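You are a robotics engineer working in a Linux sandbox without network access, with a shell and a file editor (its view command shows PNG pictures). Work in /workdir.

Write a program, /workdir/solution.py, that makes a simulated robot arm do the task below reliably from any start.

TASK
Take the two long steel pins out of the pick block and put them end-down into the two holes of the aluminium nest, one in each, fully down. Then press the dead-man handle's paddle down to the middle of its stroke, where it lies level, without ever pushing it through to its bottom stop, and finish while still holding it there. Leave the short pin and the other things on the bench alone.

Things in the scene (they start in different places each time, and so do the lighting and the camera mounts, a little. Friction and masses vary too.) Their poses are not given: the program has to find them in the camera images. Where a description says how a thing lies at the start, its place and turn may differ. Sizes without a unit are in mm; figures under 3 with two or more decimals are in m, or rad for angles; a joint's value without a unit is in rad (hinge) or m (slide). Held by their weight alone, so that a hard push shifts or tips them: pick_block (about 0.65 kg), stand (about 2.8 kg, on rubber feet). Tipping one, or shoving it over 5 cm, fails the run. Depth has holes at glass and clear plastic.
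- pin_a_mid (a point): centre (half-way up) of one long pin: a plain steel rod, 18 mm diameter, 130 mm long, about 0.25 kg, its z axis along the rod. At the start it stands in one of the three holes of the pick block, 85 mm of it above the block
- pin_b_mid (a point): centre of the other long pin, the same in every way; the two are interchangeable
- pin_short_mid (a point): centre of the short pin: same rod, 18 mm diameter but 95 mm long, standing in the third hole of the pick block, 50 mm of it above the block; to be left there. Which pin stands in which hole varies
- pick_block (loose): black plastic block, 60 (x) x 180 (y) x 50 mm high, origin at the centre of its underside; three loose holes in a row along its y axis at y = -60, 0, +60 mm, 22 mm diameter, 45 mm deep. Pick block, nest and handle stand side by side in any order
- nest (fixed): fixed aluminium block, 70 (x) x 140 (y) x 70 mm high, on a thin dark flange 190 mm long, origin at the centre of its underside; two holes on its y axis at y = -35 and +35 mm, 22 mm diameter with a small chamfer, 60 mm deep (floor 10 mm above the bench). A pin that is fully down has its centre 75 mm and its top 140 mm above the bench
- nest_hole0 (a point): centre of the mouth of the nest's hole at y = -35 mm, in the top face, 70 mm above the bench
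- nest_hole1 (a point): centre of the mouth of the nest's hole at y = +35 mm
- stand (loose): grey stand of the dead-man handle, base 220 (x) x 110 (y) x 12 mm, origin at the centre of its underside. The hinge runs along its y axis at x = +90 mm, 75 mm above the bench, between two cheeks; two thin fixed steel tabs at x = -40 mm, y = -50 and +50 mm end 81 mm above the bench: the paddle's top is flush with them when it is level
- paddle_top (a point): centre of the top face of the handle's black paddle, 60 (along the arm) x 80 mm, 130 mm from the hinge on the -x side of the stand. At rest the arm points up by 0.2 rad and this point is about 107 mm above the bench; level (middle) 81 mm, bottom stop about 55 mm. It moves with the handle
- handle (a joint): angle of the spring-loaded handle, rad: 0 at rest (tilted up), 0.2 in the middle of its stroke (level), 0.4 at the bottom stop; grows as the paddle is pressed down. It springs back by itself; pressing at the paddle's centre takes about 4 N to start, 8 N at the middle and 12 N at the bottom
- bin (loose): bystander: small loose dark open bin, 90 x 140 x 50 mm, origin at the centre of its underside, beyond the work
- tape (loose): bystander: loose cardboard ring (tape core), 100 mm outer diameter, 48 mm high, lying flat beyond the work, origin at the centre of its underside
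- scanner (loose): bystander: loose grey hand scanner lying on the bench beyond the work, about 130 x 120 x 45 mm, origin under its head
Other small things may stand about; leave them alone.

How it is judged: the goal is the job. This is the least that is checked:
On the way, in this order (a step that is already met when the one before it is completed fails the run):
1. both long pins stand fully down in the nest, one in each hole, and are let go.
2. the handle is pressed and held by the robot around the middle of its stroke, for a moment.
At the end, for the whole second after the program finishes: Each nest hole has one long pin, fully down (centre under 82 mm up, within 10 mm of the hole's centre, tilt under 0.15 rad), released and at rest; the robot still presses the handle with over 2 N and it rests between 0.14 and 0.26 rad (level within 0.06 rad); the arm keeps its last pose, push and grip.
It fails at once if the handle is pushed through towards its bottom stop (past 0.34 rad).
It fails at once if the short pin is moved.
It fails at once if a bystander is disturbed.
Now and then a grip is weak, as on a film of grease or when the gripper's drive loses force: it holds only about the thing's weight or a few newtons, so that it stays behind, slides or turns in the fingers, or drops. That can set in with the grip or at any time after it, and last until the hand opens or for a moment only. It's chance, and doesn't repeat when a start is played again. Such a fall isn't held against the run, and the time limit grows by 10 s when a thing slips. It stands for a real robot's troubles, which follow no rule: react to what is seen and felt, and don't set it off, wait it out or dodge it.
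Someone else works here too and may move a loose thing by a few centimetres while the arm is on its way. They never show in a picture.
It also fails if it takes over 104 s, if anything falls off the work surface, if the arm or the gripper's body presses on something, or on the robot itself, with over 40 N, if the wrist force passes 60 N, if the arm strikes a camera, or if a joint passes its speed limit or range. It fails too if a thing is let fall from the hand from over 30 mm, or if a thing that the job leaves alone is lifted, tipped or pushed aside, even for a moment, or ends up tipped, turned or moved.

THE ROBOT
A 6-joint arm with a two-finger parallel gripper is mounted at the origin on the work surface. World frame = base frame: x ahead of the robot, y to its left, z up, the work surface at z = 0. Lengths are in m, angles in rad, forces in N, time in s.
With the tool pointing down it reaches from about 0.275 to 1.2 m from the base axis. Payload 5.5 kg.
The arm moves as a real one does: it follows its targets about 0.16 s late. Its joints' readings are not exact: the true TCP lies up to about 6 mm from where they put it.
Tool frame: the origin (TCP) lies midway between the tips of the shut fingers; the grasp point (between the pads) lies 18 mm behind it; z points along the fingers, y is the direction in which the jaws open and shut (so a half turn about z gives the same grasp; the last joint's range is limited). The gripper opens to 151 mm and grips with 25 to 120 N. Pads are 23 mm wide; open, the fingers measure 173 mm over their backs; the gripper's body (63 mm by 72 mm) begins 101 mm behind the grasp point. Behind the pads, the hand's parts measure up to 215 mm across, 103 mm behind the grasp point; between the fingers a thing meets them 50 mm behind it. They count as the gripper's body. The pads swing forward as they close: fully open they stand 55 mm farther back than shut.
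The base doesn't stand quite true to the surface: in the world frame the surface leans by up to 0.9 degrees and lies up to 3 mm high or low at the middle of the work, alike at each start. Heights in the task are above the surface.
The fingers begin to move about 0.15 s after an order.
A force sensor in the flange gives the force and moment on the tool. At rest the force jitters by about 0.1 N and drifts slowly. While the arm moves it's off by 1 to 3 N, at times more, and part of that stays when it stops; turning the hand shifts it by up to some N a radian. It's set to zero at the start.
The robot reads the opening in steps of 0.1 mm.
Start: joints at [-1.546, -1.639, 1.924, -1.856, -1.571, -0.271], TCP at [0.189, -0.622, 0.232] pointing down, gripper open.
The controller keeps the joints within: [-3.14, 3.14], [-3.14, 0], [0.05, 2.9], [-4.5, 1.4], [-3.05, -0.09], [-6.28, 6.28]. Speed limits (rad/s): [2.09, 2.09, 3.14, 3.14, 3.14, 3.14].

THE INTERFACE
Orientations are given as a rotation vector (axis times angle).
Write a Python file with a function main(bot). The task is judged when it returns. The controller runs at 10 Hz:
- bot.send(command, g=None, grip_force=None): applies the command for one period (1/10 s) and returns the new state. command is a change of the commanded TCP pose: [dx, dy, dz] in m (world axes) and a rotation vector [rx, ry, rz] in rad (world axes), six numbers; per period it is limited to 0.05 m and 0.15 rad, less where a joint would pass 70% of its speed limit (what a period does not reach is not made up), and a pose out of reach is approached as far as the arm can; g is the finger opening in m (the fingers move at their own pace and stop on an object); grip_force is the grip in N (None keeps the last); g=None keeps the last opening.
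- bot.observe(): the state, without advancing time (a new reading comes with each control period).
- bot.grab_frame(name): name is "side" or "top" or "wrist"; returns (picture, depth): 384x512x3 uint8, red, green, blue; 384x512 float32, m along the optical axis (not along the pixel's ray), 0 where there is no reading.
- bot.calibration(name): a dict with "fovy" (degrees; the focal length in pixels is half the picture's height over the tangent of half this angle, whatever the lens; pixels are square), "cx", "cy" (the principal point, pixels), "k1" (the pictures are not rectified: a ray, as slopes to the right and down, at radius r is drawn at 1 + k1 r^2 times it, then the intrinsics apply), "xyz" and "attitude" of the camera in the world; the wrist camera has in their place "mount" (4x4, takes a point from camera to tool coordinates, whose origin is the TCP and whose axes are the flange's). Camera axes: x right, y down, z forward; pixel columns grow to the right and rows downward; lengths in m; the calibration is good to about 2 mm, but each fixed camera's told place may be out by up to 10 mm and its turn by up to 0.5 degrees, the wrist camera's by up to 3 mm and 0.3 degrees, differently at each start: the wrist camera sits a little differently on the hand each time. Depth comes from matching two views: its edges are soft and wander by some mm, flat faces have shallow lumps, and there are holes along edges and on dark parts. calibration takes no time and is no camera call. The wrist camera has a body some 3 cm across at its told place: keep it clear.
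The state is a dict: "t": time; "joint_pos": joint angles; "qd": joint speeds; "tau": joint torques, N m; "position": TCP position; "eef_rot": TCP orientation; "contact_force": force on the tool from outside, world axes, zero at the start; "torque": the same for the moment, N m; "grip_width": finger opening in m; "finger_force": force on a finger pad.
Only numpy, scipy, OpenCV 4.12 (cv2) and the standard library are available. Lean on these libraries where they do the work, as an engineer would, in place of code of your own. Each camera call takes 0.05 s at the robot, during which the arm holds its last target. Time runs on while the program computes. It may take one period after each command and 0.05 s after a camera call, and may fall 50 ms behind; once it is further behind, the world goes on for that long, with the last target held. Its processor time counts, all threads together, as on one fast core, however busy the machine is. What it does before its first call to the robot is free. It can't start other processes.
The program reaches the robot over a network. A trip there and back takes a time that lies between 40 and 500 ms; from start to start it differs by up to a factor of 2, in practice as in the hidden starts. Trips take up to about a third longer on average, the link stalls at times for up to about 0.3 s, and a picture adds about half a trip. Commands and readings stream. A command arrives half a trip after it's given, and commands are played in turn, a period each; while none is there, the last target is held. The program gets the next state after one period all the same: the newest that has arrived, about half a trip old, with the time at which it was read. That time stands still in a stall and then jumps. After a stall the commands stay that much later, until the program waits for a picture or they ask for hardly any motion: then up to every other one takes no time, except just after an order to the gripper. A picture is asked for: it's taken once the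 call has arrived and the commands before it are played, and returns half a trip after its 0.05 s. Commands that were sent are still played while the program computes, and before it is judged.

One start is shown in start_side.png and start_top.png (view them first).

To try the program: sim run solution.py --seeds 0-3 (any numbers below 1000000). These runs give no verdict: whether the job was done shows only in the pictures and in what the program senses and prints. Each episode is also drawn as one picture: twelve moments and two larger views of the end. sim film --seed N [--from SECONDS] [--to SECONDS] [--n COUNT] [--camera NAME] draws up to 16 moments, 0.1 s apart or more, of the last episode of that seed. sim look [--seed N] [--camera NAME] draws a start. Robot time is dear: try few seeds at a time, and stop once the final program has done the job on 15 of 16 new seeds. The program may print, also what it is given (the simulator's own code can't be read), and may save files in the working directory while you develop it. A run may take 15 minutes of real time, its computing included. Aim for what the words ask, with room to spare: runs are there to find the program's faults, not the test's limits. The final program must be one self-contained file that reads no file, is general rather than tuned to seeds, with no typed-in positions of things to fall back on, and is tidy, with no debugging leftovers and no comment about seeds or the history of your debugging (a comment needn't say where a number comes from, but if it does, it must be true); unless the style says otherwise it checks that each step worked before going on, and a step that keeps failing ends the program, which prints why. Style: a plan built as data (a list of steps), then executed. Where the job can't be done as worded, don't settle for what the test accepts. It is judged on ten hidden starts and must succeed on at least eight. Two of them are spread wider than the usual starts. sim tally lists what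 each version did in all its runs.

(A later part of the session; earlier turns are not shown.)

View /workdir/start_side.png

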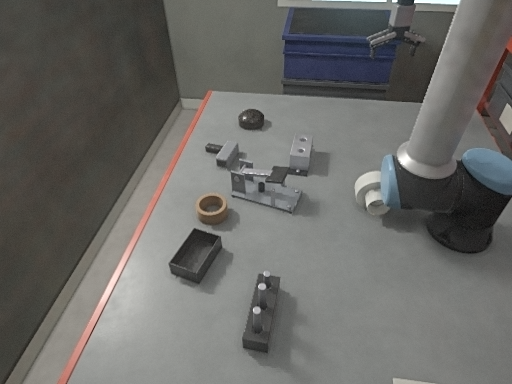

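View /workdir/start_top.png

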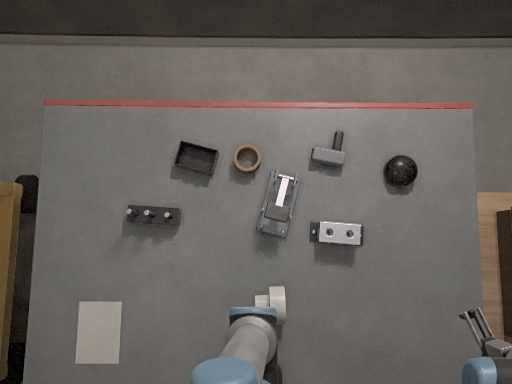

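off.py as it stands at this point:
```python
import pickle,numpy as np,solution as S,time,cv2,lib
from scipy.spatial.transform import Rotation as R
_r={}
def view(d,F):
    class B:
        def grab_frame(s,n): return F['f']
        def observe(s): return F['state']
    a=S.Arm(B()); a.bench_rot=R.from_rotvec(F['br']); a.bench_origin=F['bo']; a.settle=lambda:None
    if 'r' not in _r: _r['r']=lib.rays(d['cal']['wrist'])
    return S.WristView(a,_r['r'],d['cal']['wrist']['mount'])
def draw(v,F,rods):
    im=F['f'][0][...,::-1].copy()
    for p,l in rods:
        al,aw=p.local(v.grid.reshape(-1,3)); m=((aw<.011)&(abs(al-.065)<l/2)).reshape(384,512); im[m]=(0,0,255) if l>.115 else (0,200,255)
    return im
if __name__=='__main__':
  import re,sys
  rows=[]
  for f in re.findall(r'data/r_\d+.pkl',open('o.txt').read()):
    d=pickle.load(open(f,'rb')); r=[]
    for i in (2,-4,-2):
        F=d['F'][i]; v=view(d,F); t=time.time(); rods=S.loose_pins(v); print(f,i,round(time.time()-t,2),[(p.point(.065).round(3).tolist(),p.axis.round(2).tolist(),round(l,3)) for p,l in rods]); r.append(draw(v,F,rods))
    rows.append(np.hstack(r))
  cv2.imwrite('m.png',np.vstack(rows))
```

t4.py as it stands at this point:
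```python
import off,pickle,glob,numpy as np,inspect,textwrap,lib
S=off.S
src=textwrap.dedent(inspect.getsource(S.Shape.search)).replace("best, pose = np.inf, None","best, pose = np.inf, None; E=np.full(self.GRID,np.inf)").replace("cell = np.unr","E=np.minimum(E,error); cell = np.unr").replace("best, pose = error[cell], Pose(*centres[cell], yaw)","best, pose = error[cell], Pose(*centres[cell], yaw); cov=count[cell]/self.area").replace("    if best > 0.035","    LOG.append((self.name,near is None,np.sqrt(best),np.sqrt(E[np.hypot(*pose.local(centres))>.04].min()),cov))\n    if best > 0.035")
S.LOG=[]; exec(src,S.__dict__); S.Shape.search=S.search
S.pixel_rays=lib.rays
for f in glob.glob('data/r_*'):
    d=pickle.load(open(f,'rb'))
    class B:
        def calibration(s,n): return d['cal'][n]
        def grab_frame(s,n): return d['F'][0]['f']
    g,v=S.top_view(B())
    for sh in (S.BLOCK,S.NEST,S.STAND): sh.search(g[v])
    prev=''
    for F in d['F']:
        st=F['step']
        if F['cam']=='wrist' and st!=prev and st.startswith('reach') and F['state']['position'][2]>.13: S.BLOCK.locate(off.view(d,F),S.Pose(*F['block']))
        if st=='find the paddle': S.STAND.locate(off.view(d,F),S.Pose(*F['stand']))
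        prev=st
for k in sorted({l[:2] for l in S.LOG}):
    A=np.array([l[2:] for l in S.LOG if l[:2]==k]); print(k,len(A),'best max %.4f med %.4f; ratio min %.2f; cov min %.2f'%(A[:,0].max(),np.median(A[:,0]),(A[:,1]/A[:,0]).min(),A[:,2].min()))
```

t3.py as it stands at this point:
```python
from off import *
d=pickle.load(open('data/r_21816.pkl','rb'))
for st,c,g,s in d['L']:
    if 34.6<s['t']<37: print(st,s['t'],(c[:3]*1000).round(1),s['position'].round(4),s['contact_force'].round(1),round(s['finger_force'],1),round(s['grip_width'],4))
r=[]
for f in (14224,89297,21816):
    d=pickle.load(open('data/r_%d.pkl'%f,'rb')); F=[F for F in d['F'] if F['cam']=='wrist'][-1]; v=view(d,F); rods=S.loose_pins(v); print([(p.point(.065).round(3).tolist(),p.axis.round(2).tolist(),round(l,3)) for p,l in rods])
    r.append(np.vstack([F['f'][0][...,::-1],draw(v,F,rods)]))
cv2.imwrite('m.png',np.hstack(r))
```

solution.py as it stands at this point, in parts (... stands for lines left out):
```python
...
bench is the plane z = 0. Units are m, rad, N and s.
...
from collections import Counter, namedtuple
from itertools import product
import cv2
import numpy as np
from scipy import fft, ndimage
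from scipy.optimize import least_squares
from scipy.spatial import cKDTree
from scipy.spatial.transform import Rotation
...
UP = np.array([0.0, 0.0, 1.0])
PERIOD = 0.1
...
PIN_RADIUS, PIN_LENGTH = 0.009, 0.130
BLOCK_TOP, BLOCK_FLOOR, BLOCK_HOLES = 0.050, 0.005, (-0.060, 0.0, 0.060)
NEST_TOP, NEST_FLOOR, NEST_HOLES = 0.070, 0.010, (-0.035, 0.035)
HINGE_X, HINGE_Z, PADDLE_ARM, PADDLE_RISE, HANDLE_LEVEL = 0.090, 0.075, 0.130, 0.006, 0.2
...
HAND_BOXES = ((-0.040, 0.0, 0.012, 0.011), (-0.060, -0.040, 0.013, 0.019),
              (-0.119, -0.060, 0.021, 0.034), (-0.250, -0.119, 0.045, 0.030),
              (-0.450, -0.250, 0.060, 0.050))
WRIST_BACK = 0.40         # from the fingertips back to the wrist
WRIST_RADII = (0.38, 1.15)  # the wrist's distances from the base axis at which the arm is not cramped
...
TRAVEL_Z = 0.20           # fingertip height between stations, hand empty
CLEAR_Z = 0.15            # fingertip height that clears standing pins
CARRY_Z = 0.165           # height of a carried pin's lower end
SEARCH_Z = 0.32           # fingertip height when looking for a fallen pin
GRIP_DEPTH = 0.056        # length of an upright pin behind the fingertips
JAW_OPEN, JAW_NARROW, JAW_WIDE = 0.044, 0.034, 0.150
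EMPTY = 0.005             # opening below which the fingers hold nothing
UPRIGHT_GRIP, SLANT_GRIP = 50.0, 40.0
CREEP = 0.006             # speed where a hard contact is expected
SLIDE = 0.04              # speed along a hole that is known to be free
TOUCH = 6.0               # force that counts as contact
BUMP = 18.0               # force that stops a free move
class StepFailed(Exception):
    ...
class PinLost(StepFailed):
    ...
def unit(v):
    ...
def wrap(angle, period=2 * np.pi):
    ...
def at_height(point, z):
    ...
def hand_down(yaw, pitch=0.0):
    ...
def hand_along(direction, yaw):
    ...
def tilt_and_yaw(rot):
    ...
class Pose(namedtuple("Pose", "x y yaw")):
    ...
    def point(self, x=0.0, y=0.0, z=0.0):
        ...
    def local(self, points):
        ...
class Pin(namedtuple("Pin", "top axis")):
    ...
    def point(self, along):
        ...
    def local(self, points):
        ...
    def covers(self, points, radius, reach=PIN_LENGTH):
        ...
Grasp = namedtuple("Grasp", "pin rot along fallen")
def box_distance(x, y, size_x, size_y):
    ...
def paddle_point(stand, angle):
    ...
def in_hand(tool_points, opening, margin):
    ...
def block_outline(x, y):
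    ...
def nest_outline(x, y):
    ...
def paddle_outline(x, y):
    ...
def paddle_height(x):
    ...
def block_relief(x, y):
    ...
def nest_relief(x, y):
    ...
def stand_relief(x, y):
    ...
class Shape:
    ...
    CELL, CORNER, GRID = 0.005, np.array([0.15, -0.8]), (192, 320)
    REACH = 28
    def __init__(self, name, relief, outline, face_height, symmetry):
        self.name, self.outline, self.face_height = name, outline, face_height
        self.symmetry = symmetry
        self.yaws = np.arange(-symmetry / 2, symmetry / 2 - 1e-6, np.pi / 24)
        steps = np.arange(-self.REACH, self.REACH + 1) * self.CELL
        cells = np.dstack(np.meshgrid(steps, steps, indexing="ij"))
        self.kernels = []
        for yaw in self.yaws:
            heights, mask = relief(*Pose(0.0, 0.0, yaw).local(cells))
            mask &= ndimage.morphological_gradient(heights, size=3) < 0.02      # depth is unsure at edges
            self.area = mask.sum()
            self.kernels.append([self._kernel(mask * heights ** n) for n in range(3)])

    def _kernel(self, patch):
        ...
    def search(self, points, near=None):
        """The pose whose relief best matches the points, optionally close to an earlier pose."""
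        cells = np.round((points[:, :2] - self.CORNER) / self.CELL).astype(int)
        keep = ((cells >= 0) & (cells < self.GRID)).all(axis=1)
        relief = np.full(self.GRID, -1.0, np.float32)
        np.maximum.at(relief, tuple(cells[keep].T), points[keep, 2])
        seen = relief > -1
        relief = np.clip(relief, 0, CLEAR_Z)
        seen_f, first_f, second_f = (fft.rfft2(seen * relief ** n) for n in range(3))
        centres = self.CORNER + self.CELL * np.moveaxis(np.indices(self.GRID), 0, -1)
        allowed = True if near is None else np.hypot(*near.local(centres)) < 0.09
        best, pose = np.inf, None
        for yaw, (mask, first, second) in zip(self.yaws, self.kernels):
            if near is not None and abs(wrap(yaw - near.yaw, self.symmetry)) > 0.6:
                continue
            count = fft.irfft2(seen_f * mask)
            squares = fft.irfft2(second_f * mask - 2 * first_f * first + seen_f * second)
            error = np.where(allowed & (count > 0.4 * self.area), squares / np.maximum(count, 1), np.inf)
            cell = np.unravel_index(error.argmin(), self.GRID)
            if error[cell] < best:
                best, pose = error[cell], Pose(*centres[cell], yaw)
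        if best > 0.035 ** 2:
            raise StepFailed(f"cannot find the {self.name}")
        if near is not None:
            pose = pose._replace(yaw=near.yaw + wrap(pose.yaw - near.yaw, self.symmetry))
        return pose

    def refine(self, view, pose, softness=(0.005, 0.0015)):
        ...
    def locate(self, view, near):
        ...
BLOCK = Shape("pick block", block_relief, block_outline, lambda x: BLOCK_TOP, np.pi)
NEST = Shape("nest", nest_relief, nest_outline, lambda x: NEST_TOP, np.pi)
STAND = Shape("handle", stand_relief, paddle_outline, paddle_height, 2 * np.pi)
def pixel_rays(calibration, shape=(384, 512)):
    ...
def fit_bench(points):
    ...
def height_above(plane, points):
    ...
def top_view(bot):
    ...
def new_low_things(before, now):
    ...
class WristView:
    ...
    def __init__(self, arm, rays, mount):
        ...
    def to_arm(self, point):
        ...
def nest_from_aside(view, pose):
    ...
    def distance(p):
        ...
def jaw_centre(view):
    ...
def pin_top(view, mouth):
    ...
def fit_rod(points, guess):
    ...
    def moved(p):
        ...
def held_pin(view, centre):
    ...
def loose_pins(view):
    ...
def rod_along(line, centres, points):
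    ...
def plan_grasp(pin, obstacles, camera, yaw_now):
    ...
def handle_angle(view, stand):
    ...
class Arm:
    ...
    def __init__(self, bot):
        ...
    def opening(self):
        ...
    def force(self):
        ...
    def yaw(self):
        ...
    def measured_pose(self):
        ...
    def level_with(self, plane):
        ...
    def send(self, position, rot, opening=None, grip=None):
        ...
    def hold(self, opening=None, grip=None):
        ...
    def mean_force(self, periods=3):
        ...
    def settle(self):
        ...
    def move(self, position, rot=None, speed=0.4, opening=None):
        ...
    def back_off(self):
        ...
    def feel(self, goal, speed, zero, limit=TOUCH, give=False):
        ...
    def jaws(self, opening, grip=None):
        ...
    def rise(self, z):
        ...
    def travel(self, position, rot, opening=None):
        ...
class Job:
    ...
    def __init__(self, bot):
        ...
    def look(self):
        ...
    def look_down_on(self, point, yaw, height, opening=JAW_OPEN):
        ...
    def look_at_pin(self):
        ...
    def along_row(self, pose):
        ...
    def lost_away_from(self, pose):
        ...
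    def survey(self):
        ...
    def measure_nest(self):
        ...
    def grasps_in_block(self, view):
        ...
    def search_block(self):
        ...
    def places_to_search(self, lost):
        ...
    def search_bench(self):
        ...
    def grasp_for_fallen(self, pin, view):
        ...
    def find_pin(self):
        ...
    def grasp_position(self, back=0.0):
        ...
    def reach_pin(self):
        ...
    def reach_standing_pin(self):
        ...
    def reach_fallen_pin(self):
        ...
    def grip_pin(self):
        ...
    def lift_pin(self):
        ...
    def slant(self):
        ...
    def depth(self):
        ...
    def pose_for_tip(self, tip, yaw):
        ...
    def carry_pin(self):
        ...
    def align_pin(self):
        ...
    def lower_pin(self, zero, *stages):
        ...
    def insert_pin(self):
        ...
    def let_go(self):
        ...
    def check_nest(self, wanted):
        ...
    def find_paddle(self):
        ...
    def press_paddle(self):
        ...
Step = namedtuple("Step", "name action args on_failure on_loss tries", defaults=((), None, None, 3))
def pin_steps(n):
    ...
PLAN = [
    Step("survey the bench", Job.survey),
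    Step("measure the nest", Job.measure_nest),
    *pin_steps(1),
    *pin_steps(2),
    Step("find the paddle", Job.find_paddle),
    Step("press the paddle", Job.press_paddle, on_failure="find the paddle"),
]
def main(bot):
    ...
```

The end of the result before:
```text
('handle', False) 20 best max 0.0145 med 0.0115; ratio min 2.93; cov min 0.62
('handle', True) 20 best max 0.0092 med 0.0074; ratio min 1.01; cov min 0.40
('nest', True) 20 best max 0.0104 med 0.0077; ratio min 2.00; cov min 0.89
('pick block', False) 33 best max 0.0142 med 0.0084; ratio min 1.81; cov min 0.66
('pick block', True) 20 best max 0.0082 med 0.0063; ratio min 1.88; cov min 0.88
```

```bash
cd /workdir; python3 - <<'E'
s=open('solution.py').read()
def rep(a,b):
    global s
    assert s.count(a)==1,a
    s=s.replace(a,b)
rep("self.area = mask.sum()","self.bulk = np.sum(mask * heights ** 2)")
rep('''            count = fft.irfft2(seen_f * mask)
            squares = fft.irfft2(second_f * mask - 2 * first_f * first + seen_f * second)
            error = np.where(allowed & (count > 0.4 * self.area), squares / np.maximum(count, 1), np.inf)
''','''            count, bulk = fft.irfft2(seen_f * mask), fft.irfft2(seen_f * second)
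            squares = fft.irfft2(second_f * mask - 2 * first_f * first) + bulk
            error = np.where(allowed & (bulk > in_view * self.bulk), squares / np.maximum(count, 1), np.inf)
''')
rep('''        allowed = True if near is None else np.hypot(*near.local(centres)) < 0.09
''','''        allowed, in_view = (True, 0.7) if near is None else (np.hypot(*near.local(centres)) < 0.09, 0.35)
''')
rep("0.035 ** 2","0.025 ** 2")
open('solution.py','w').write(s)
E
sed -i 's/cov=count\[cell\]\/self.area/cov=bulk[cell]\/self.bulk/; s/best > 0.035/best > 0.025/g' t4.py; OMP_NUM_THREADS=1 python3 t4.py
```

```text
('handle', False) 20 best max 0.0145 med 0.0115; ratio min 2.93; cov min 0.68
('handle', True) 20 best max 0.0104 med 0.0080; ratio min 2.39; cov min 0.87
('nest', True) 20 best max 0.0104 med 0.0077; ratio min 2.00; cov min 0.96
('pick block', False) 33 best max 0.0142 med 0.0084; ratio min 1.81; cov min 0.76
('pick block', True) 20 best max 0.0082 med 0.0063; ratio min 1.88; cov min 0.83
```

```bash
cd /workdir; sed -i 's/(True, 0.7) if near/(True, 0.6) if near/' solution.py; sed -n 1,60p solution.py; sed -n '/^class Arm/,$p' solution.py | head -330; awk 'length>118' solution.py
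```

```bash
cd /workdir; sed -n '/^class Arm/,$p' solution.py | tail -n +331; wc -l solution.py
```

```text
"""Move the two long pins from the pick block into the nest, then hold the dead-man paddle level.

The job is the list PLAN near the end of the file. Every step checks its own result; a step that
fails names the step to go back to, and one that keeps failing ends the program.

All geometry is in the bench frame: the robot's world frame, tilted and shifted so that the
bench is the plane z = 0. Units are m, rad, N and s.
"""
from collections import Counter, namedtuple
from itertools import product

import cv2
import numpy as np
from scipy import fft, ndimage
from scipy.optimize import least_squares
from scipy.spatial import cKDTree
from scipy.spatial.transform import Rotation

cv2.setNumThreads(1)

UP = np.array([0.0, 0.0, 1.0])
PERIOD = 0.1

# The parts.
PIN_RADIUS, PIN_LENGTH = 0.009, 0.130
BLOCK_TOP, BLOCK_FLOOR, BLOCK_HOLES = 0.050, 0.005, (-0.060, 0.0, 0.060)
NEST_TOP, NEST_FLOOR, NEST_HOLES = 0.070, 0.010, (-0.035, 0.035)
HINGE_X, HINGE_Z, PADDLE_ARM, PADDLE_RISE, HANDLE_LEVEL = 0.090, 0.075, 0.130, 0.006, 0.2

# The hand, as boxes in the tool frame: z from, z to, half size in x, size in y outside the opening.
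HAND_BOXES = ((-0.040, 0.0, 0.012, 0.011), (-0.060, -0.040, 0.013, 0.019),
              (-0.119, -0.060, 0.021, 0.034), (-0.250, -0.119, 0.045, 0.030),
              (-0.450, -0.250, 0.060, 0.050))
WRIST_BACK = 0.40         # from the fingertips back to the wrist
WRIST_RADII = (0.38, 1.15)  # the wrist's distances from the base axis at which the arm is not cramped

# How the job is done.
TRAVEL_Z = 0.20           # fingertip height between stations, hand empty
CLEAR_Z = 0.15            # fingertip height that clears standing pins
CARRY_Z = 0.165           # height of a carried pin's lower end
SEARCH_Z = 0.32           # fingertip height when looking for a fallen pin
GRIP_DEPTH = 0.056        # length of an upright pin behind the fingertips
JAW_OPEN, JAW_NARROW, JAW_WIDE = 0.044, 0.034, 0.150
EMPTY = 0.005             # opening below which the fingers hold nothing
UPRIGHT_GRIP, SLANT_GRIP = 50.0, 40.0
CREEP = 0.006             # speed where a hard contact is expected
SLIDE = 0.04              # speed along a hole that is known to be free
TOUCH = 6.0               # force that counts as contact
BUMP = 18.0               # force that stops a free move


class StepFailed(Exception):
    """A step did not reach its result."""


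class PinLost(StepFailed):
    """The pin is no longer in the hand."""


# ---------------------------------------------------------------------------------- geometry
class Arm:
    """Motion and touch. `position` and `rot` are the commanded tool pose in the bench frame."""

    def __init__(self, bot):
        self.bot, self.state = bot, bot.observe()
        self.bench_rot, self.bench_origin = Rotation.identity(), np.zeros(3)
        self.position, self.rot = self.measured_pose()
        self.grip = None            # grip force while a pin is carried
        self.faltered = False       # the pin may have shifted: the grip weakened, or there was a bump
        self.lost_at = None         # where a pin left the hand

    @property
    def opening(self):
        return self.state["grip_width"]

    @property
    def force(self):
        return self.bench_rot.inv().apply(self.state["contact_force"])

    @property
    def yaw(self):
        return tilt_and_yaw(self.rot)[1]

    def measured_pose(self):
        back = self.bench_rot.inv()
        return (back.apply(self.state["position"] - self.bench_origin),
                back * Rotation.from_rotvec(self.state["eef_rot"]))

    def level_with(self, plane):
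        """Make a plane, given in the present frame, the frame's z = 0."""
        self.bench_origin = self.bench_origin + self.bench_rot.apply(plane[2] * UP)
        self.bench_rot = self.bench_rot * Rotation.align_vectors([[-plane[0], -plane[1], 1.0]], [UP])[0]
        self.position, self.rot = self.measured_pose()

    def send(self, position, rot, opening=None, grip=None):
        change = [position - self.position, (rot * self.rot.inv()).as_rotvec()]
        self.state = self.bot.send(self.bench_rot.apply(change).ravel(), g=opening, grip_force=grip)
        self.position, self.rot = position, rot
        if self.grip is not None:
            self.faltered |= self.state["finger_force"] < 0.6 * self.grip
            if self.opening < EMPTY:
                self.grip, self.lost_at = None, self.measured_pose()[0]
                raise PinLost("the pin slipped out of the fingers")

    def hold(self, opening=None, grip=None):
        self.send(self.position, self.rot, opening, grip)

    def mean_force(self, periods=3):
        readings = []
        for _ in range(periods):
            self.hold()
            readings.append(self.force)
        return np.mean(readings, axis=0)

    def settle(self):
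        """Wait until the arm rests at its target; if it stays short of it, start from where it is."""
        for _ in range(25):
            position, rot = self.measured_pose()
            error = np.linalg.norm(position - self.position) + 0.2 * (rot * self.rot.inv()).magnitude()
            if abs(self.state["qd"]).max() < 0.012 and error < 0.0015:
                return
            self.hold()
        self.position, self.rot = self.measured_pose()
        raise StepFailed("the arm did not reach its target")

    def move(self, position, rot=None, speed=0.4, opening=None):
        """Move smoothly through free space, on an arc about the base. Does not wait for the arm."""
        rot = self.rot if rot is None else rot
        start, goal = (np.r_[np.hypot(p[0], p[1]), np.arctan2(p[1], p[0]), p[2], np.hstack(tilt_and_yaw(r))]
                       for p, r in ((self.position, self.rot), (position, rot)))
        change = goal - start
        change[6] = wrap(change[6])
        last_joint = self.state["joint_pos"][5] + change[1] - change[6]
        if abs(last_joint) > 5.0:
            change[6] += np.copysign(2 * np.pi, last_joint)
        length = np.linalg.norm(change[:3] * [1, max(start[0], goal[0]), 1])
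        turn = max(np.linalg.norm(change[3:]), abs(change[1]), 0.7 * abs(change[6] - change[1]))
        duration = max(1.5 * length / speed, 1.5 * turn / 1.2, np.sqrt(5 * length), np.sqrt(1.5 * turn))
        count, quiet = int(duration / PERIOD) + 1, self.force
        for u in np.arange(1, count + 1) / count:
            p = start + change * u * u * (3 - 2 * u)
            self.send(np.array([p[0] * np.cos(p[1]), p[0] * np.sin(p[1]), p[2]]),
                      Rotation.from_rotvec(p[3:6]) * hand_down(p[6]), opening)
            if np.linalg.norm(self.force - quiet) > BUMP + np.linalg.norm(quiet):
                self.back_off()
                self.faltered = True
                raise StepFailed("bumped into something")

    def back_off(self):
        """Take back the part of the command that the arm has not made."""
        self.send(*self.measured_pose())

    def feel(self, goal, speed, zero, limit=TOUCH, give=False):
        """Go straight to `goal`; stop and return True on meeting `limit` more force than `zero`.

        The command never runs far ahead of the newest reading, so that a stall of the link cannot
        drive the arm blindly on. With `give` the path yields to sideways forces. Once the grip has
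        faltered the pin may reach farther than was measured, so the arm only creeps.
        """
        direction = unit(goal - self.position)
        left = np.linalg.norm(goal - self.position)
        while left > 0:
            if self.grip is not None and self.faltered:
                speed = min(speed, CREEP)
            lead = (self.position - self.measured_pose()[0]) @ direction
            advance = min(left, speed * PERIOD) * (0.2 if lead > 0.35 * speed + 0.0005 else 1.0)
            advance = left if left < 0.0002 else advance
            push = self.force - zero
            sideways = push - (push @ direction) * direction
            shift = 0.00003 * np.clip(sideways, -15, 15) * (give and np.linalg.norm(sideways) > 3.5)
            self.send(self.position + advance * direction + shift, self.rot)
            left -= advance
            if (zero - self.force) @ direction > limit:
                self.back_off()
                return True
        return False

    def jaws(self, opening, grip=None):
        """Move the fingers and wait until they are there or have stopped on something."""
        start = self.opening
        for _ in range(25):
            before = self.state
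            self.hold(opening, grip)
            stopped = self.state["t"] > before["t"] and abs(self.opening - before["grip_width"]) < 0.0003
            if (stopped and self.opening < start - 0.004) or abs(self.opening - opening) < 0.002:
                return
        raise StepFailed("the fingers do not move")

    def rise(self, z):
        if self.position[2] < z:
            self.move(at_height(self.position, z))

    def travel(self, position, rot, opening=None):
        """Go up, across and down to a pose."""
        if np.linalg.norm(position[:2] - self.position[:2]) > 0.06 or (rot * self.rot.inv()).magnitude() > 0.5:
            self.rise(TRAVEL_Z)
            self.move(at_height(position, max(position[2], TRAVEL_Z)), rot, opening=opening)
        self.rise(min(position[2], CLEAR_Z))
        self.move(position, rot, opening=opening)


# -------------------------------------------------------------------------------------- steps

class Job:
    """What is known about the scene, and the steps of the plan."""

    def __init__(self, bot):
        self.bot, self.arm = bot, Arm(bot)
        wrist = bot.calibration("wrist")
        self.rays, self.mount = pixel_rays(wrist), wrist["mount"]
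        self.block = self.nest = self.stand = None
        self.first_view = None      # the top camera's view at the start
        self.jaw_centre = 0.0
        self.bench_at_stand = 0.0   # height of the bench there, as the arm has it
        self.free_holes, self.seated = list(NEST_HOLES), 0
        self.grasp = None
        self.pin = None             # the pin in the hand, in the tool frame
        self.hole = None            # y of the hole it goes into
        self.mouth = None           # that hole's mouth
        self.misses = 0             # times this pin has failed to enter

    # Looking.

    def look(self):
        return WristView(self.arm, self.rays, self.mount)

    def look_down_on(self, point, yaw, height, opening=JAW_OPEN):
        """Look at a place with the fingers drawn back from it."""
        self.arm.travel(Pose(*point[:2], yaw).point(-0.04, 0.0, height), hand_down(yaw), opening)
        return self.look()

    def look_at_pin(self):
        """Measure how the pin sits in the hand."""
        view = self.look()
        self.pin, self.arm.faltered = held_pin(view, self.jaw_centre), False
        return view

    def along_row(self, pose):
        """The hand's yaw, nearest to its present one, at which the jaws open across a row of holes."""
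        return self.arm.yaw + wrap(pose.yaw + np.pi / 2 - self.arm.yaw, np.pi)

    def lost_away_from(self, pose):
        return self.arm.lost_at is not None and np.hypot(*pose.local(self.arm.lost_at)) > 0.12

    def survey(self):
        grid, valid = self.first_view = top_view(self.bot)
        self.block, self.nest, self.stand = (shape.search(grid[valid]) for shape in (BLOCK, NEST, STAND))

    def measure_nest(self):
        view = self.look_down_on(self.nest.point(), self.along_row(self.nest), TRAVEL_Z)
        self.arm.level_with(view.plane)
        view = self.look()
        self.jaw_centre = jaw_centre(view)
        self.nest = NEST.locate(view, self.nest)

    # Finding a pin.

    def grasps_in_block(self, view):
        """A grasp for every long pin that stands in the pick block."""
        self.block = BLOCK.locate(view, self.block)
        grasps = []
        for y in BLOCK_HOLES:
            top = pin_top(view, self.block.point(0.0, y, BLOCK_TOP))
            if top is not None and abs(top[2] - BLOCK_FLOOR - PIN_LENGTH) < 0.012:
                axis = unit(self.block.point(0.0, y, (BLOCK_TOP + BLOCK_FLOOR) / 2) - top)
                rot = hand_along(axis, self.along_row(self.block))
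                grasps.append(Grasp(Pin(view.to_arm(top), axis), rot, GRIP_DEPTH, False))
        return grasps

    def search_block(self):
        """The pin nearest the nest goes first, so that it is not carried over the other."""
        view = self.look_down_on(self.block.point(), self.along_row(self.block), TRAVEL_Z)
        grasps = self.grasps_in_block(view)
        if len(grasps) + self.seated == len(NEST_HOLES):
            self.arm.lost_at = None
        return min(grasps, key=lambda grasp: np.hypot(*self.nest.local(grasp.pin.top)), default=None)

    def places_to_search(self, lost):
        """Where the pin was lost, then where the top camera sees something new, then round about."""
        yield lost.point()
        yield from new_low_things(self.first_view, top_view(self.bot))
        for offset in ((0.1, 0.15), (-0.1, 0.15), (-0.1, -0.15), (0.1, -0.15)):
            yield lost.point(*offset)
        yield from new_low_things(self.first_view, top_view(self.bot))

    def search_bench(self):
        """Look for a fallen pin, and again from closer at anything low that may be part of one."""
        x, y, _ = self.nest.point() if self.arm.lost_at is None else self.arm.lost_at
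        lost = Pose(x, y, np.arctan2(y, x))
        yaw = self.along_row(lost)
        for place in self.places_to_search(lost):
            for height in (SEARCH_Z, SEARCH_Z - 0.08):
                view = self.look_down_on(place, yaw, height, JAW_WIDE)
                pins = loose_pins(view)
                if pins and pins[0][1] > PIN_LENGTH - 0.016:
                    return self.grasp_for_fallen(pins[0][0], view)
                middles = [pin.point(PIN_LENGTH / 2) for pin, _ in pins if abs(pin.axis[2]) < 0.7]
                place = next((middle for middle in middles if middle[2] < 0.03), None)
                if place is None:
                    break
        return None

    def grasp_for_fallen(self, pin, view):
        """Obstacles are what the wrist camera sees and, farther off, what the top camera saw."""
        grid, valid = self.first_view
        far = np.linalg.norm(grid - pin.point(PIN_LENGTH / 2), axis=2) > 0.16
        points = np.vstack([view.scene[view.scene[:, 2] > 0.007], grid[valid & far & (grid[..., 2] > 0.03)]])
        grasp = plan_grasp(pin, points[points[:, 2] < TRAVEL_Z], self.mount[:3, 3], self.arm.yaw)
        if grasp is None:
            raise StepFailed("there is no room for the hand at the fallen pin")
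        return grasp._replace(pin=Pin(view.to_arm(grasp.pin.top), grasp.pin.axis))

    def find_pin(self):
        if not self.free_holes:
            raise StepFailed("no hole of the nest is free")
        if self.lost_away_from(self.block):
            self.grasp = self.search_bench() or self.search_block()
        else:
            self.grasp = self.search_block() or self.search_bench()
        if self.grasp is None:
            raise StepFailed("no long pin to be found")

    # Taking it.

    def grasp_position(self, back=0.0):
        """The tool position for the grasp, or `back` short of it."""
        pin, rot, along, _ = self.grasp
        return pin.point(along) - rot.apply([0.0, self.jaw_centre, back])

    def reach_pin(self):
        if self.grasp.fallen:
            self.reach_fallen_pin()
        else:
            self.reach_standing_pin()

    def reach_standing_pin(self):
        arm = self.arm
        for _ in range(4):
            expected = self.grasp.pin.top
            arm.move(self.grasp_position(GRIP_DEPTH + 0.012), self.grasp.rot)
            grasps = self.grasps_in_block(self.look())
            if not grasps:
                raise StepFailed("the pin has gone from the block")
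            self.grasp = min(grasps, key=lambda grasp: np.linalg.norm(grasp.pin.top - expected))
            if np.linalg.norm(self.grasp.pin.top - expected) < 0.004:
                break
        else:
            raise StepFailed("the pin does not stay in place")
        arm.move(self.grasp_position(), self.grasp.rot, speed=0.1)
        self.look_at_pin()
        if np.linalg.norm(self.pin.top - [0.0, self.jaw_centre, -GRIP_DEPTH]) > 0.007:
            raise StepFailed("the pin is not between the fingers")

    def reach_fallen_pin(self):
        arm = self.arm
        pin, rot, along, _ = self.grasp
        arm.travel(self.grasp_position(along + 0.02), rot, JAW_NARROW)
        view = self.look()
        points = view.scene + (view.to_arm(pin.top) - pin.top)
        along_pin, away = pin.local(points)
        side = (along_pin > 0.005) & (along_pin < PIN_LENGTH - 0.005) & (away < PIN_RADIUS + 0.005)
        side &= (points - pin.top) @ unit(view.eye - pin.top - pin.axis * ((view.eye - pin.top) @ pin.axis)) > 0
        if side.sum() < 300:
            raise StepFailed("the fallen pin has moved")
        self.grasp = self.grasp._replace(pin=fit_rod(points[side], pin))
        arm.move(self.grasp_position(0.006), speed=0.08)
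        arm.settle()
        # Feel for what the pin lies on, then leave room for the pads to swing forward.
        if arm.feel(self.grasp_position(-0.010), 0.004, arm.mean_force(2), limit=4.0):
            arm.move(arm.position - 0.002 * rot.apply(UP))

    def grip_pin(self):
        arm = self.arm
        force = SLANT_GRIP if self.grasp.fallen else UPRIGHT_GRIP
        arm.jaws(0.0, force)
        if not 2 * EMPTY < arm.opening < 2 * PIN_RADIUS + 0.004:
            self.let_go()
            raise StepFailed("the fingers did not close on the pin")
        arm.grip, arm.faltered = force, False

    def lift_pin(self):
        """Lift a little; if the pin has not come along, or the grip is weak, put it back."""
        arm, pin, height = self.arm, self.grasp.pin, 0.025
        up = UP if self.grasp.fallen else -pin.axis
        arm.move(arm.position + height * up, speed=0.15)
        try:
            self.look_at_pin()
            ends = arm.position + arm.rot.apply([self.pin.top, self.pin.point(PIN_LENGTH)])
            risen = min((ends - [pin.top, pin.point(PIN_LENGTH)]) @ up)
        except PinLost:
```

```text
            raise
        except StepFailed:
            risen = 0.0
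        if risen < height - 0.008 or arm.state["finger_force"] < 0.6 * arm.grip:
            arm.move(arm.position - np.clip(risen - 0.003, 0.0, height - 0.003) * up, speed=0.08)
            arm.settle()
            self.let_go()
            raise StepFailed("the grip is too weak to carry the pin")
        if self.grasp.fallen:
            arm.lost_at = None

    # Putting it into the nest.

    @property
    def slant(self):
        """The angle between the pin and the fingers."""
        return np.arctan2(self.pin.axis[0], self.pin.axis[2])

    @property
    def depth(self):
        """How far the pin's lower end is below the mouth of its hole."""
        return (self.mouth - self.arm.position - self.arm.rot.apply(self.pin.point(PIN_LENGTH)))[2]

    def pose_for_tip(self, tip, yaw):
        """The tool pose that holds the pin upright with its lower end at `tip`."""
        rot = hand_down(yaw, -self.slant)
        return tip - rot.apply(self.pin.point(PIN_LENGTH)), rot

    def carry_pin(self):
        """The far hole is filled first, so that the second pin is not carried over the first."""
        arm, self.misses = self.arm, 0
        if arm.faltered:
            self.look_at_pin()
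        self.hole = max(self.free_holes, key=lambda y: np.hypot(*self.block.local(self.nest.point(0.0, y))))
        self.mouth = self.nest.point(0.0, self.hole, NEST_TOP)
        yaw = self.along_row(self.nest)
        if self.slant > 0.3:
            # Lean over the hole's outer corner of the nest: clear of the other pin, two walls in view.
            corner = max((self.nest.point(x, 2 * self.hole) for x in (-0.035, 0.035)), key=np.linalg.norm)
            yaw = np.arctan2(corner[1] - self.mouth[1], corner[0] - self.mouth[0])
        position, rot = self.pose_for_tip(at_height(self.mouth, CARRY_Z), yaw)
        arm.rise(position[2])
        arm.move(position, rot)

    def align_pin(self):
        """Bring the pin to just above the hole, measuring both in the same picture."""
        arm = self.arm
        turn = 2 * np.pi / 3 * self.misses
        probe = 0.0025 * np.array([np.cos(turn), np.sin(turn), 0.0]) * (self.misses > 1)
        for gap in (0.015, 0.003):
            view = self.look_at_pin()
            if arm.rot.apply(UP)[2] < -np.cos(0.3):
                nest, top = NEST.refine(view, self.nest), NEST_TOP
            elif gap < 0.01:
                nest, top = nest_from_aside(view, self.nest)
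            else:
                nest, top = self.nest, NEST_TOP
            if np.hypot(*self.nest.local(nest.point())) > 0.01:
                raise StepFailed("the nest is not seen where it was measured")
            self.mouth = view.to_arm(nest.point(0.0, self.hole, top))
            arm.move(*self.pose_for_tip(self.mouth + probe + gap * UP, arm.yaw), speed=0.15)

    def lower_pin(self, zero, *stages):
        """Go down by (depth, speed) stages; True if the pin meets something."""
        arm = self.arm
        return any(arm.feel(arm.position - (depth - self.depth) * UP, speed, zero, give=True)
                   for depth, speed in stages if depth > self.depth)

    def insert_pin(self):
        """Creep through the mouth and onto the floor; half-way down, see whether the pin has slid."""
        arm, full = self.arm, NEST_TOP - NEST_FLOOR
        arm.settle()
        zero = arm.mean_force(2)
        stopped = self.lower_pin(zero, (0.005, CREEP), (full / 2, SLIDE))
        self.look_at_pin()
        if not stopped or self.depth > 0.008:
            self.lower_pin(zero, (full - 0.005, CREEP if stopped else SLIDE), (full + 0.005, CREEP))
        if self.depth < full - 0.008:
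            self.look_at_pin()
        if self.depth < full - 0.008:
            self.misses += 1
            arm.move(arm.position + (self.depth + 0.015) * UP, speed=0.08)
            raise StepFailed("the pin does not go down the hole")

    def let_go(self):
        arm = self.arm
        arm.grip = None
        arm.jaws(JAW_NARROW if self.grasp.fallen else JAW_OPEN)
        arm.move(arm.position - 0.075 * arm.rot.apply(UP))

    def check_nest(self, wanted):
        if self.lost_away_from(self.nest) and np.hypot(*self.nest.local(self.arm.position)) > 0.12:
            raise StepFailed("the pin did not get to the nest")
        view = self.look_down_on(self.nest.point(), self.along_row(self.nest), TRAVEL_Z)
        tops = [pin_top(view, self.nest.point(0.0, y, NEST_TOP)) for y in NEST_HOLES]
        self.free_holes = [y for y, top in zip(NEST_HOLES, tops) if top is None]
        self.seated = sum(top is not None and abs(top[2] - NEST_FLOOR - PIN_LENGTH) < 0.004 for top in tops)
        if self.seated < wanted:
            raise StepFailed("the pin is not fully down in the nest")
        self.arm.lost_at = None

    # The handle.

    def find_paddle(self):
        arm = self.arm
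        for height in (0.06, 0.02, 0.02, 0.02, 0.02):
            expected = paddle_point(self.stand, 0.0)
            arm.travel(expected + (height + self.bench_at_stand) * UP, hand_down(self.stand.yaw), opening=0.0)
            view = self.look()
            self.stand = STAND.locate(view, self.stand)
            self.bench_at_stand = view.to_arm(self.stand.point())[2]
            if height < 0.03 and np.linalg.norm(paddle_point(self.stand, 0.0) - expected) < 0.005:
                return
        raise StepFailed("the handle does not stay in place")

    def press_paddle(self):
        arm = self.arm
        zero = arm.mean_force()
        arm.move(paddle_point(self.stand, 0.0) + (0.008 + self.bench_at_stand) * UP)
        if arm.feel(paddle_point(self.stand, 0.16) + self.bench_at_stand * UP, 0.02, zero, 16.0):
            raise StepFailed("the paddle resists too much")
        for _ in range(5):
            angle = handle_angle(self.look(), self.stand)
            push = (arm.mean_force() - zero)[2]
            if push < 3.0 or angle < 0.03:
                raise StepFailed("the fingers are not on the paddle")
            if abs(angle - HANDLE_LEVEL) < 0.012:
                print(f"handle held at {angle:.3f} rad with {push:.1f} N")
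                return
            arm.move(arm.position + PADDLE_ARM * np.clip(angle - HANDLE_LEVEL, -0.07, 0.07) * UP, speed=0.02)
        raise StepFailed("the paddle does not come level")


# --------------------------------------------------------------------------------------- plan

Step = namedtuple("Step", "name action args on_failure on_loss tries", defaults=((), None, None, 3))


def pin_steps(n):
    find, align, check = f"find pin {n}", f"align pin {n}", f"check pin {n}"
    return [
        Step(find, Job.find_pin),
        Step(f"reach pin {n}", Job.reach_pin, on_failure=find),
        Step(f"grip pin {n}", Job.grip_pin, on_failure=find),
        Step(f"lift pin {n}", Job.lift_pin, on_failure=find, on_loss=find),
        Step(f"carry pin {n}", Job.carry_pin, on_loss=check),
        Step(align, Job.align_pin, on_loss=check),
        Step(f"insert pin {n}", Job.insert_pin, on_failure=align, on_loss=check, tries=5),
        Step(f"let go of pin {n}", Job.let_go),
        Step(check, Job.check_nest, (n,), on_failure=find),
    ]


PLAN = [
    Step("survey the bench", Job.survey),
    Step("measure the nest", Job.measure_nest),
    *pin_steps(1),
    *pin_steps(2),
    Step("find the paddle", Job.find_paddle),
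    Step("press the paddle", Job.press_paddle, on_failure="find the paddle"),
]


def main(bot):
    job, failures = Job(bot), Counter()
    names = [step.name for step in PLAN]
    index = 0
    while index < len(PLAN):
        step = PLAN[index]
        try:
            step.action(job, *step.args)
            index += 1
        except StepFailed as failure:
            failures[step.name] += 1
            print(f"{job.arm.state['t']:.1f} s, {step.name}: {failure}")
            if failures[step.name] >= step.tries:
                print(f"giving up: '{step.name}' failed {step.tries} times")
                return
            resume = step.on_loss if isinstance(failure, PinLost) else step.on_failure
            index = names.index(resume or step.name)
    print(f"done after {job.arm.state['t']:.1f} s")
1023 solution.py
```

```bash
cd /workdir; python3 - <<'E'
s=open('solution.py').read()
def rep(a,b):
    global s
    assert s.count(a)==1,a
    s=s.replace(a,b)
rep('''        self.bench_origin = self.bench_origin + self.bench_rot.apply(plane[2] * UP)
        self.bench_rot = self.bench_rot * Rotation.align_vectors([[-plane[0], -plane[1], 1.0]], [UP])[0]
        self.position, self.rot = self.measured_pose()
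''','''        shift, tilt = plane[2] * UP, Rotation.align_vectors([[-plane[0], -plane[1], 1.0]], [UP])[0]
        self.bench_origin, self.bench_rot = self.bench_origin + self.bench_rot.apply(shift), self.bench_rot * tilt
        self.position, self.rot = tilt.inv().apply(self.position - shift), tilt.inv() * self.rot
''')
rep("            arm.settle()\n            self.let_go()","            self.let_go()")
rep('''        side &= (points - pin.top) @ unit(view.eye - pin.top - pin.axis * ((view.eye - pin.top) @ pin.axis)) > 0
''','''        towards_eye = view.eye - pin.point((view.eye - pin.top) @ pin.axis)
        side &= (points - pin.top) @ towards_eye > 0
''')
rep("CREEP = 0.006             # speed where a hard contact is expected\n","CREEP = 0.006             # speed where a hard contact is expected\n")
rep("WRIST_BACK = 0.40         # from the fingertips back to the wrist","WRIST_BACK = 0.40           # from the fingertips back to the wrist")
rep('''    def insert_pin(self):''','''    def insert_pin(self):''')
rep('''        turn = 2 * np.pi / 3 * self.misses
''','''        turn = 2 * np.pi / 3 * self.misses      # after two misses, try round about the measured place
''')
open('solution.py','w').write(s)
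E
cat > t6.py <<'E'
import off,pickle,glob,numpy as np
S=off.S; n=0; mx=[]
for f in (6061,4199,25408,73971,89526,55602,43492,7601,20781):
    d=pickle.load(open('data/r_%d.pkl'%f,'rb'))
    for F in d['F']:
        if F['cam']=='wrist' and F['state']['position'][2]>.16 and F['state']['finger_force']<1:
            r=S.loose_pins(off.view(d,F)); n+=1; mx.append(r[0][1] if r else 0)
            if r and r[0][1]>.1: print(f,F['step'],r[0])
print(n,np.sort(mx)[-6:])
E
OMP_NUM_THREADS=1 python3 t6.py; sim run solution.py --seeds 100-107 | grep -v "printed:"
```

```text
64 [0.0927799  0.09288399 0.09298838 0.09331418 0.09420841 0.09666867]
seed 100: ran (61.64 s, 1.56 s of it while the program computed)
  peaks (forces smoothed over 0.04 s; joint_speed as a share of its limit): {'wrist_N': 16.48, 'joint_speed': 0.43}
    handle held at 0.198 rad with 8.1 N
    done after 60.2 s
seed 101: ran (55.97 s, 0.81 s of it while the program computed)
  peaks (forces smoothed over 0.04 s; joint_speed as a share of its limit): {'wrist_N': 22.18, 'joint_speed': 0.31}
    handle held at 0.199 rad with 8.7 N
    done after 54.5 s
seed 102: ran (60.74 s, 1.97 s of it while the program computed)
  peaks (forces smoothed over 0.04 s; joint_speed as a share of its limit): {'wrist_N': 20.79, 'joint_speed': 0.29}; upsets: ['stand was moved 26 mm at 52.1 s']
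    32.1 s, lift pin 2: the grip is too weak to carry the pin
    handle held at 0.201 rad with 8.6 N
    done after 59.4 s
seed 103: ran (59.73 s, 1.63 s of it while the program computed)
  peaks (forces smoothed over 0.04 s; joint_speed as a share of its limit): {'wrist_N': 20.34, 'joint_speed': 0.47}; upsets: ['stand was moved 18 mm at 3.8 s']
    handle held at 0.199 rad with 7.8 N
    done after 58.3 s
seed 104: ran (56.04 s, 1.17 s of it while the program computed)
  peaks (forces smoothed over 0.04 s; joint_speed as a share of its limit): {'wrist_N': 25.83, 'joint_speed': 0.34}
    handle held at 0.198 rad with 8.5 N
    done after 54.6 s
seed 105: ran (59.29 s, 1.51 s of it while the program computed)
  peaks (forces smoothed over 0.04 s; joint_speed as a share of its limit): {'wrist_N': 23.63, 'joint_speed': 0.54}; upsets: ['stand was moved 29 mm at 11.0 s']
    handle held at 0.198 rad with 7.7 N
    done after 57.9 s
seed 106: ran (57.7 s, 1.27 s of it while the program computed)
  peaks (forces smoothed over 0.04 s; joint_speed as a share of its limit): {'wrist_N': 16.8, 'joint_speed': 0.52}
    handle held at 0.199 rad with 8.0 N
    done after 56.3 s
seed 107: ran (51.12 s, 0.68 s of it while the program computed)
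  peaks (forces smoothed over 0.04 s; joint_speed as a share of its limit): {'wrist_N': 22.95, 'joint_speed': 0.31}
    handle held at 0.199 rad with 8.8 N
    done after 49.7 s
seed 100 drawn, picture: /workdir/pics/film_38_100.png
seed 101 drawn, picture: /workdir/pics/film_38_101.png
seed 102 drawn, picture: /workdir/pics/film_38_102.png
seed 103 drawn, picture: /workdir/pics/film_38_103.png
seed 104 drawn, picture: /workdir/pics/film_38_104.png
seed 105 drawn, picture: /workdir/pics/film_38_105.png
seed 106 drawn, picture: /workdir/pics/film_38_106.png
seed 107 drawn, picture: /workdir/pics/film_38_107.png
8 run
```

```bash
cd /workdir; sim run solution.py --seeds 108-115 | grep -v "printed:\|drawn"; python3 -c "
import cv2,glob,numpy as np
T=[]
for s in range(100,116):
    im=cv2.imread(sorted(glob.glob('pics/film_*_%d.png'%s))[-1]); t=np.hstack([im[860:960,220:400].repeat(2,0)[::1,::1][:200:1][::1][:200],np.zeros((200,0,3),'uint8')]) if 0 else None
    a=cv2.resize(im[800:1000,200:400],(170,260)); b=cv2.resize(im[810:1010,740:1080],(442,260)); b=np.hstack([a,b]); cv2.putText(b,str(s),(2,16),0,.6,(0,255,255),2); T.append(b)
for k in (0,1): cv2.imwrite('m%d.png'%(k+3),np.vstack([np.hstack(T[i:i+2]) for i in range(8*k,8*k+8,2)]))"
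```

View /workdir/m3.png

View /workdir/m4.png

```text
seed 108: ran (54.9 s, 1.82 s of it while the program computed)
  peaks (forces smoothed over 0.04 s; joint_speed as a share of its limit): {'wrist_N': 22.57, 'joint_speed': 0.27}; upsets: ['stand was moved 27 mm at 19.3 s']
    handle held at 0.199 rad with 8.7 N
    done after 53.5 s
seed 109: ran (59.75 s, 1.63 s of it while the program computed)
  peaks (forces smoothed over 0.04 s; joint_speed as a share of its limit): {'wrist_N': 22.23, 'joint_speed': 0.47}
    handle held at 0.199 rad with 8.5 N
    done after 58.3 s
seed 110: ran (60.57 s, 1.57 s of it while the program computed)
  peaks (forces smoothed over 0.04 s; joint_speed as a share of its limit): {'wrist_N': 17.74, 'joint_speed': 0.46}
    handle held at 0.198 rad with 8.6 N
    done after 59.1 s
seed 111: ran (61.09 s, 1.65 s of it while the program computed)
  peaks (forces smoothed over 0.04 s; joint_speed as a share of its limit): {'wrist_N': 26.75, 'joint_speed': 0.54}
    handle held at 0.198 rad with 8.1 N
    done after 59.7 s
seed 112: ran (57.93 s, 0.66 s of it while the program computed)
  peaks (forces smoothed over 0.04 s; joint_speed as a share of its limit): {'wrist_N': 18.93, 'joint_speed': 0.34}
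    handle held at 0.199 rad with 9.3 N
    done after 56.5 s
seed 113: ran (53.49 s, 0.8 s of it while the program computed)
  peaks (forces smoothed over 0.04 s; joint_speed as a share of its limit): {'wrist_N': 27.57, 'joint_speed': 0.32}
    handle held at 0.200 rad with 9.2 N
    done after 52.1 s
seed 114: ran (56.08 s, 1.02 s of it while the program computed)
  peaks (forces smoothed over 0.04 s; joint_speed as a share of its limit): {'wrist_N': 16.86, 'joint_speed': 0.31}
    handle held at 0.199 rad with 8.3 N
    done after 54.7 s
seed 115: ran (55.07 s, 1.58 s of it while the program computed)
  peaks (forces smoothed over 0.04 s; joint_speed as a share of its limit): {'wrist_N': 29.14, 'joint_speed': 0.28}
    handle held at 0.200 rad with 8.3 N
    done after 53.6 s
8 run
```

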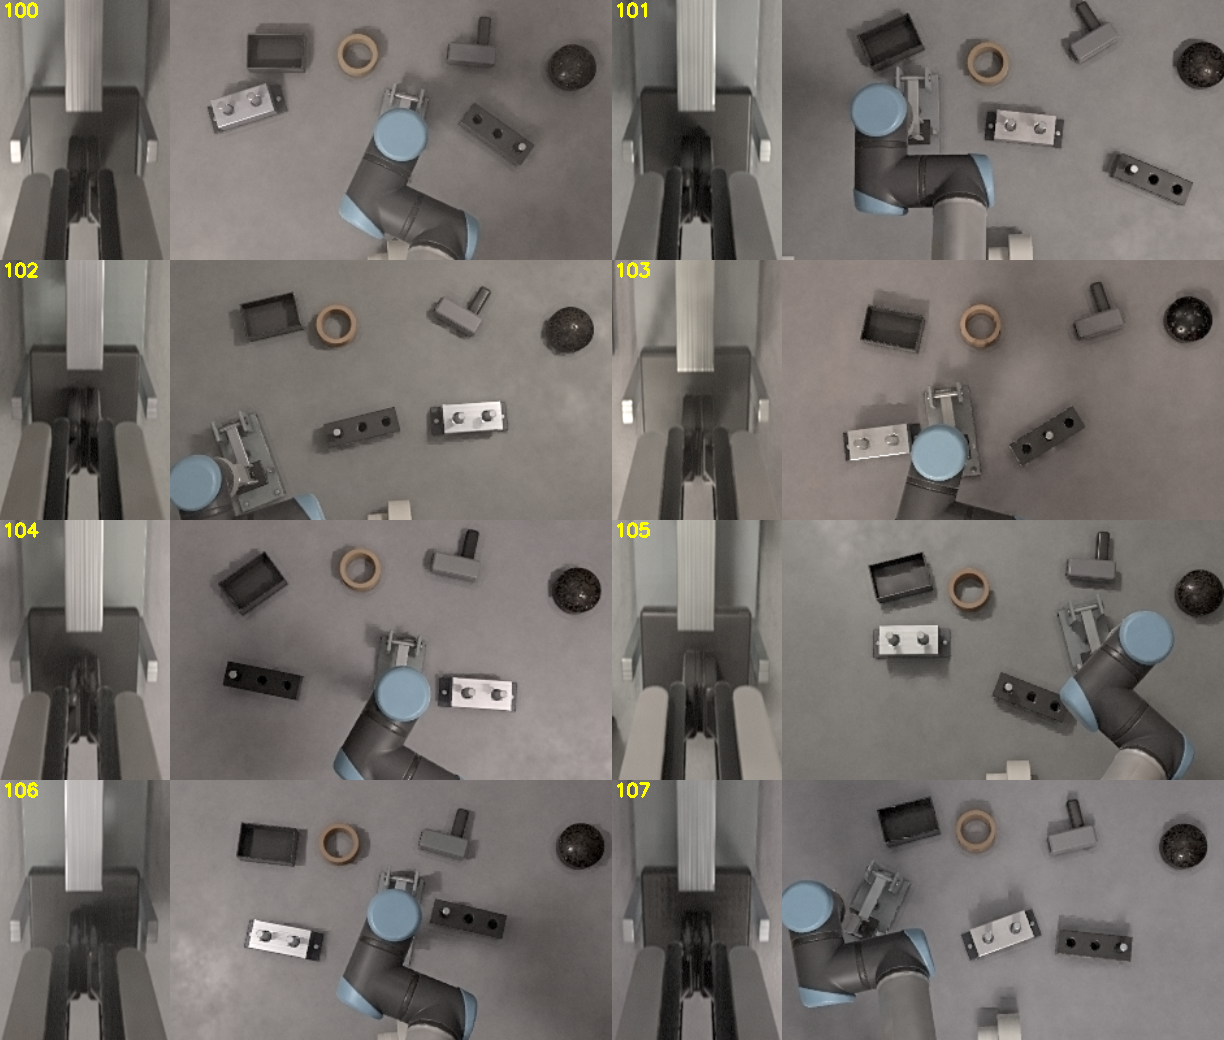

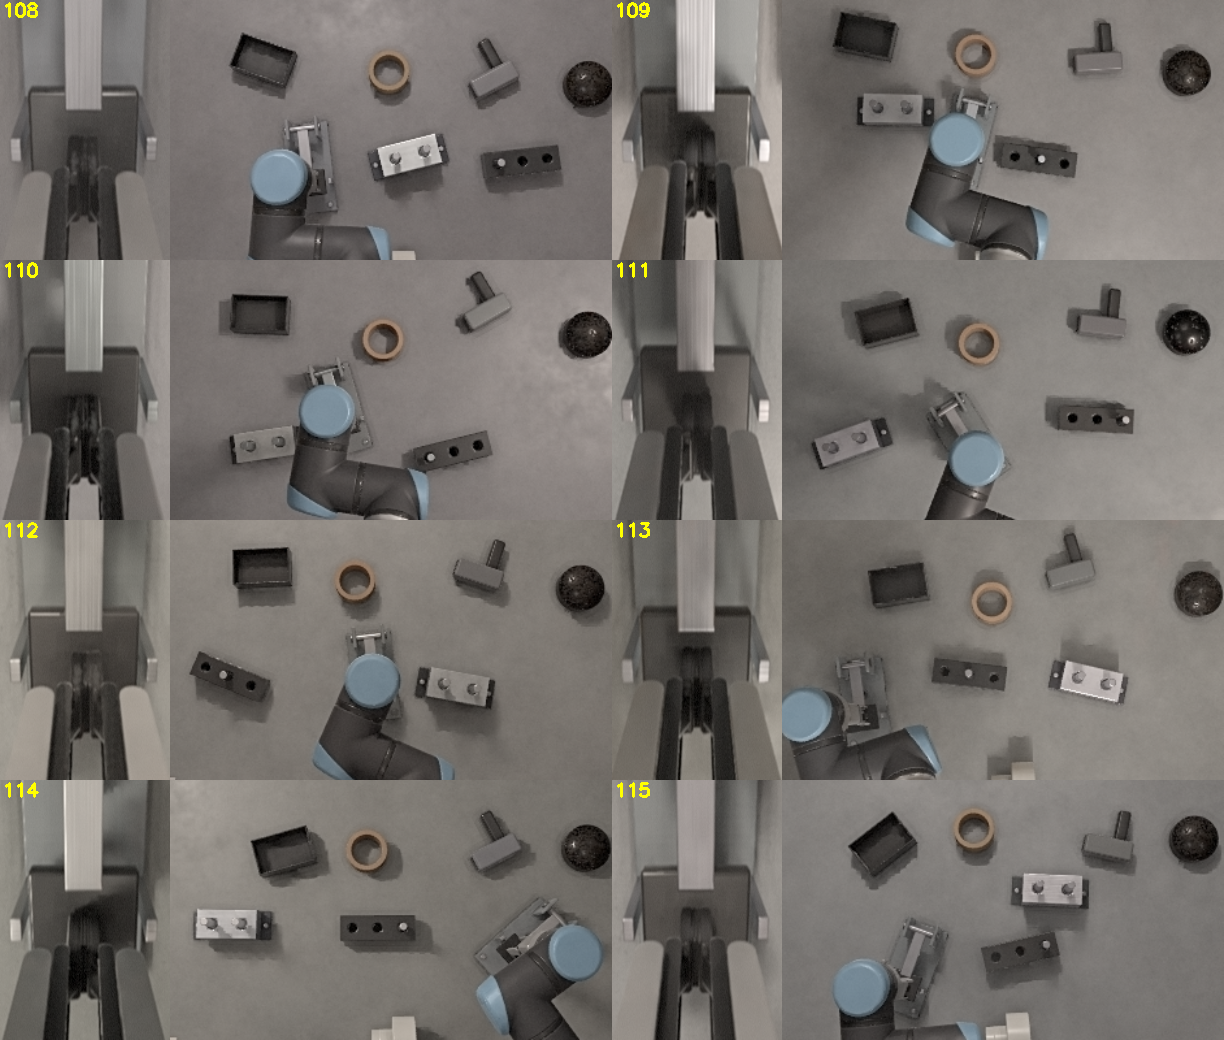

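```bash
cd /workdir; sim tally | cut -c1-220 | tail -40; python3 -c "
import pickle,glob,numpy as np
o=[]
for f in (6061,4199,25408,73971,89526,55602,43492,7601,20781,714):
    F=pickle.load(open('data/r_%d.pkl'%f,'rb'))['F']
    a=[x['block'] for x in F if x['step']=='reach pin 1'][0]; b=[x['block'] for x in F if x['step']=='reach pin 2'][0]; o.append(round(1000*float(np.hypot(a[0]-b[0],a[1]-b[1])),1))
print(o)"; grep -n "seed\|open(\|debug" solution.py; rm -f m*.png dev.py probe.py o.txt; mkdir -p dev; mv t?.py hook?.py wrap.py off.py lib.py coarse.py data dev/; ls
```

```text
version 1, probe.py: 2 runs, on seeds 0-1; peak wrist force 0 N, highest fall 0 mm, largest shift of a thing to be left alone 0 mm
version 2, probe.py: 1 runs, on seeds 2; peak wrist force 2 N, highest fall 0 mm, largest shift of a thing to be left alone 0 mm
version 3, probe.py: 1 runs, on seeds 2; peak wrist force 13 N, highest fall 0 mm, largest shift of a thing to be left alone 0 mm
version 4, dev.py: 2 runs, on seeds 0-1; peak wrist force 21 N, highest fall 0 mm, largest shift of a thing to be left alone 0 mm
version 5, dev.py: 8 runs, on seeds 3-10; peak wrist force 24 N, highest fall 0 mm, largest shift of a thing to be left alone 0 mm
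version 6, dev.py: 3 runs, on seeds 11-13; peak wrist force 60 N, highest fall 0 mm, largest shift of a thing to be left alone 0 mm
version 7, dev.py: 4 runs, on seeds 11-14; peak wrist force 7 N, highest fall 622 mm, largest shift of a thing to be left alone 8 mm
version 8, dev.py: 4 runs, on seeds 11-14; peak wrist force 39 N, highest fall 523 mm, largest shift of a thing to be left alone 3 mm
version 9, dev.py: 3 runs, on seeds 11-13; peak wrist force 22 N, highest fall 131 mm, largest shift of a thing to be left alone 7 mm
version 10, dev.py: 1 runs, on seeds 3; peak wrist force 52 N, highest fall 0 mm, largest shift of a thing to be left alone 303 mm
version 11, dev.py: 1 runs, on seeds 3; peak wrist force 36 N, highest fall 5 mm, largest shift of a thing to be left alone 0 mm
version 12, solution.py as it stands: 16 runs, on seeds 100-115; peak wrist force 29 N, highest fall 0 mm, largest shift of a thing to be left alone 0 mm
[0.3, 0.9, 0.7, 0.3, 0.3, 0.6, 0.3, 0.4, 0.1, 0.2]
dev
pics
solution.py
start_side.png
start_top.png
```

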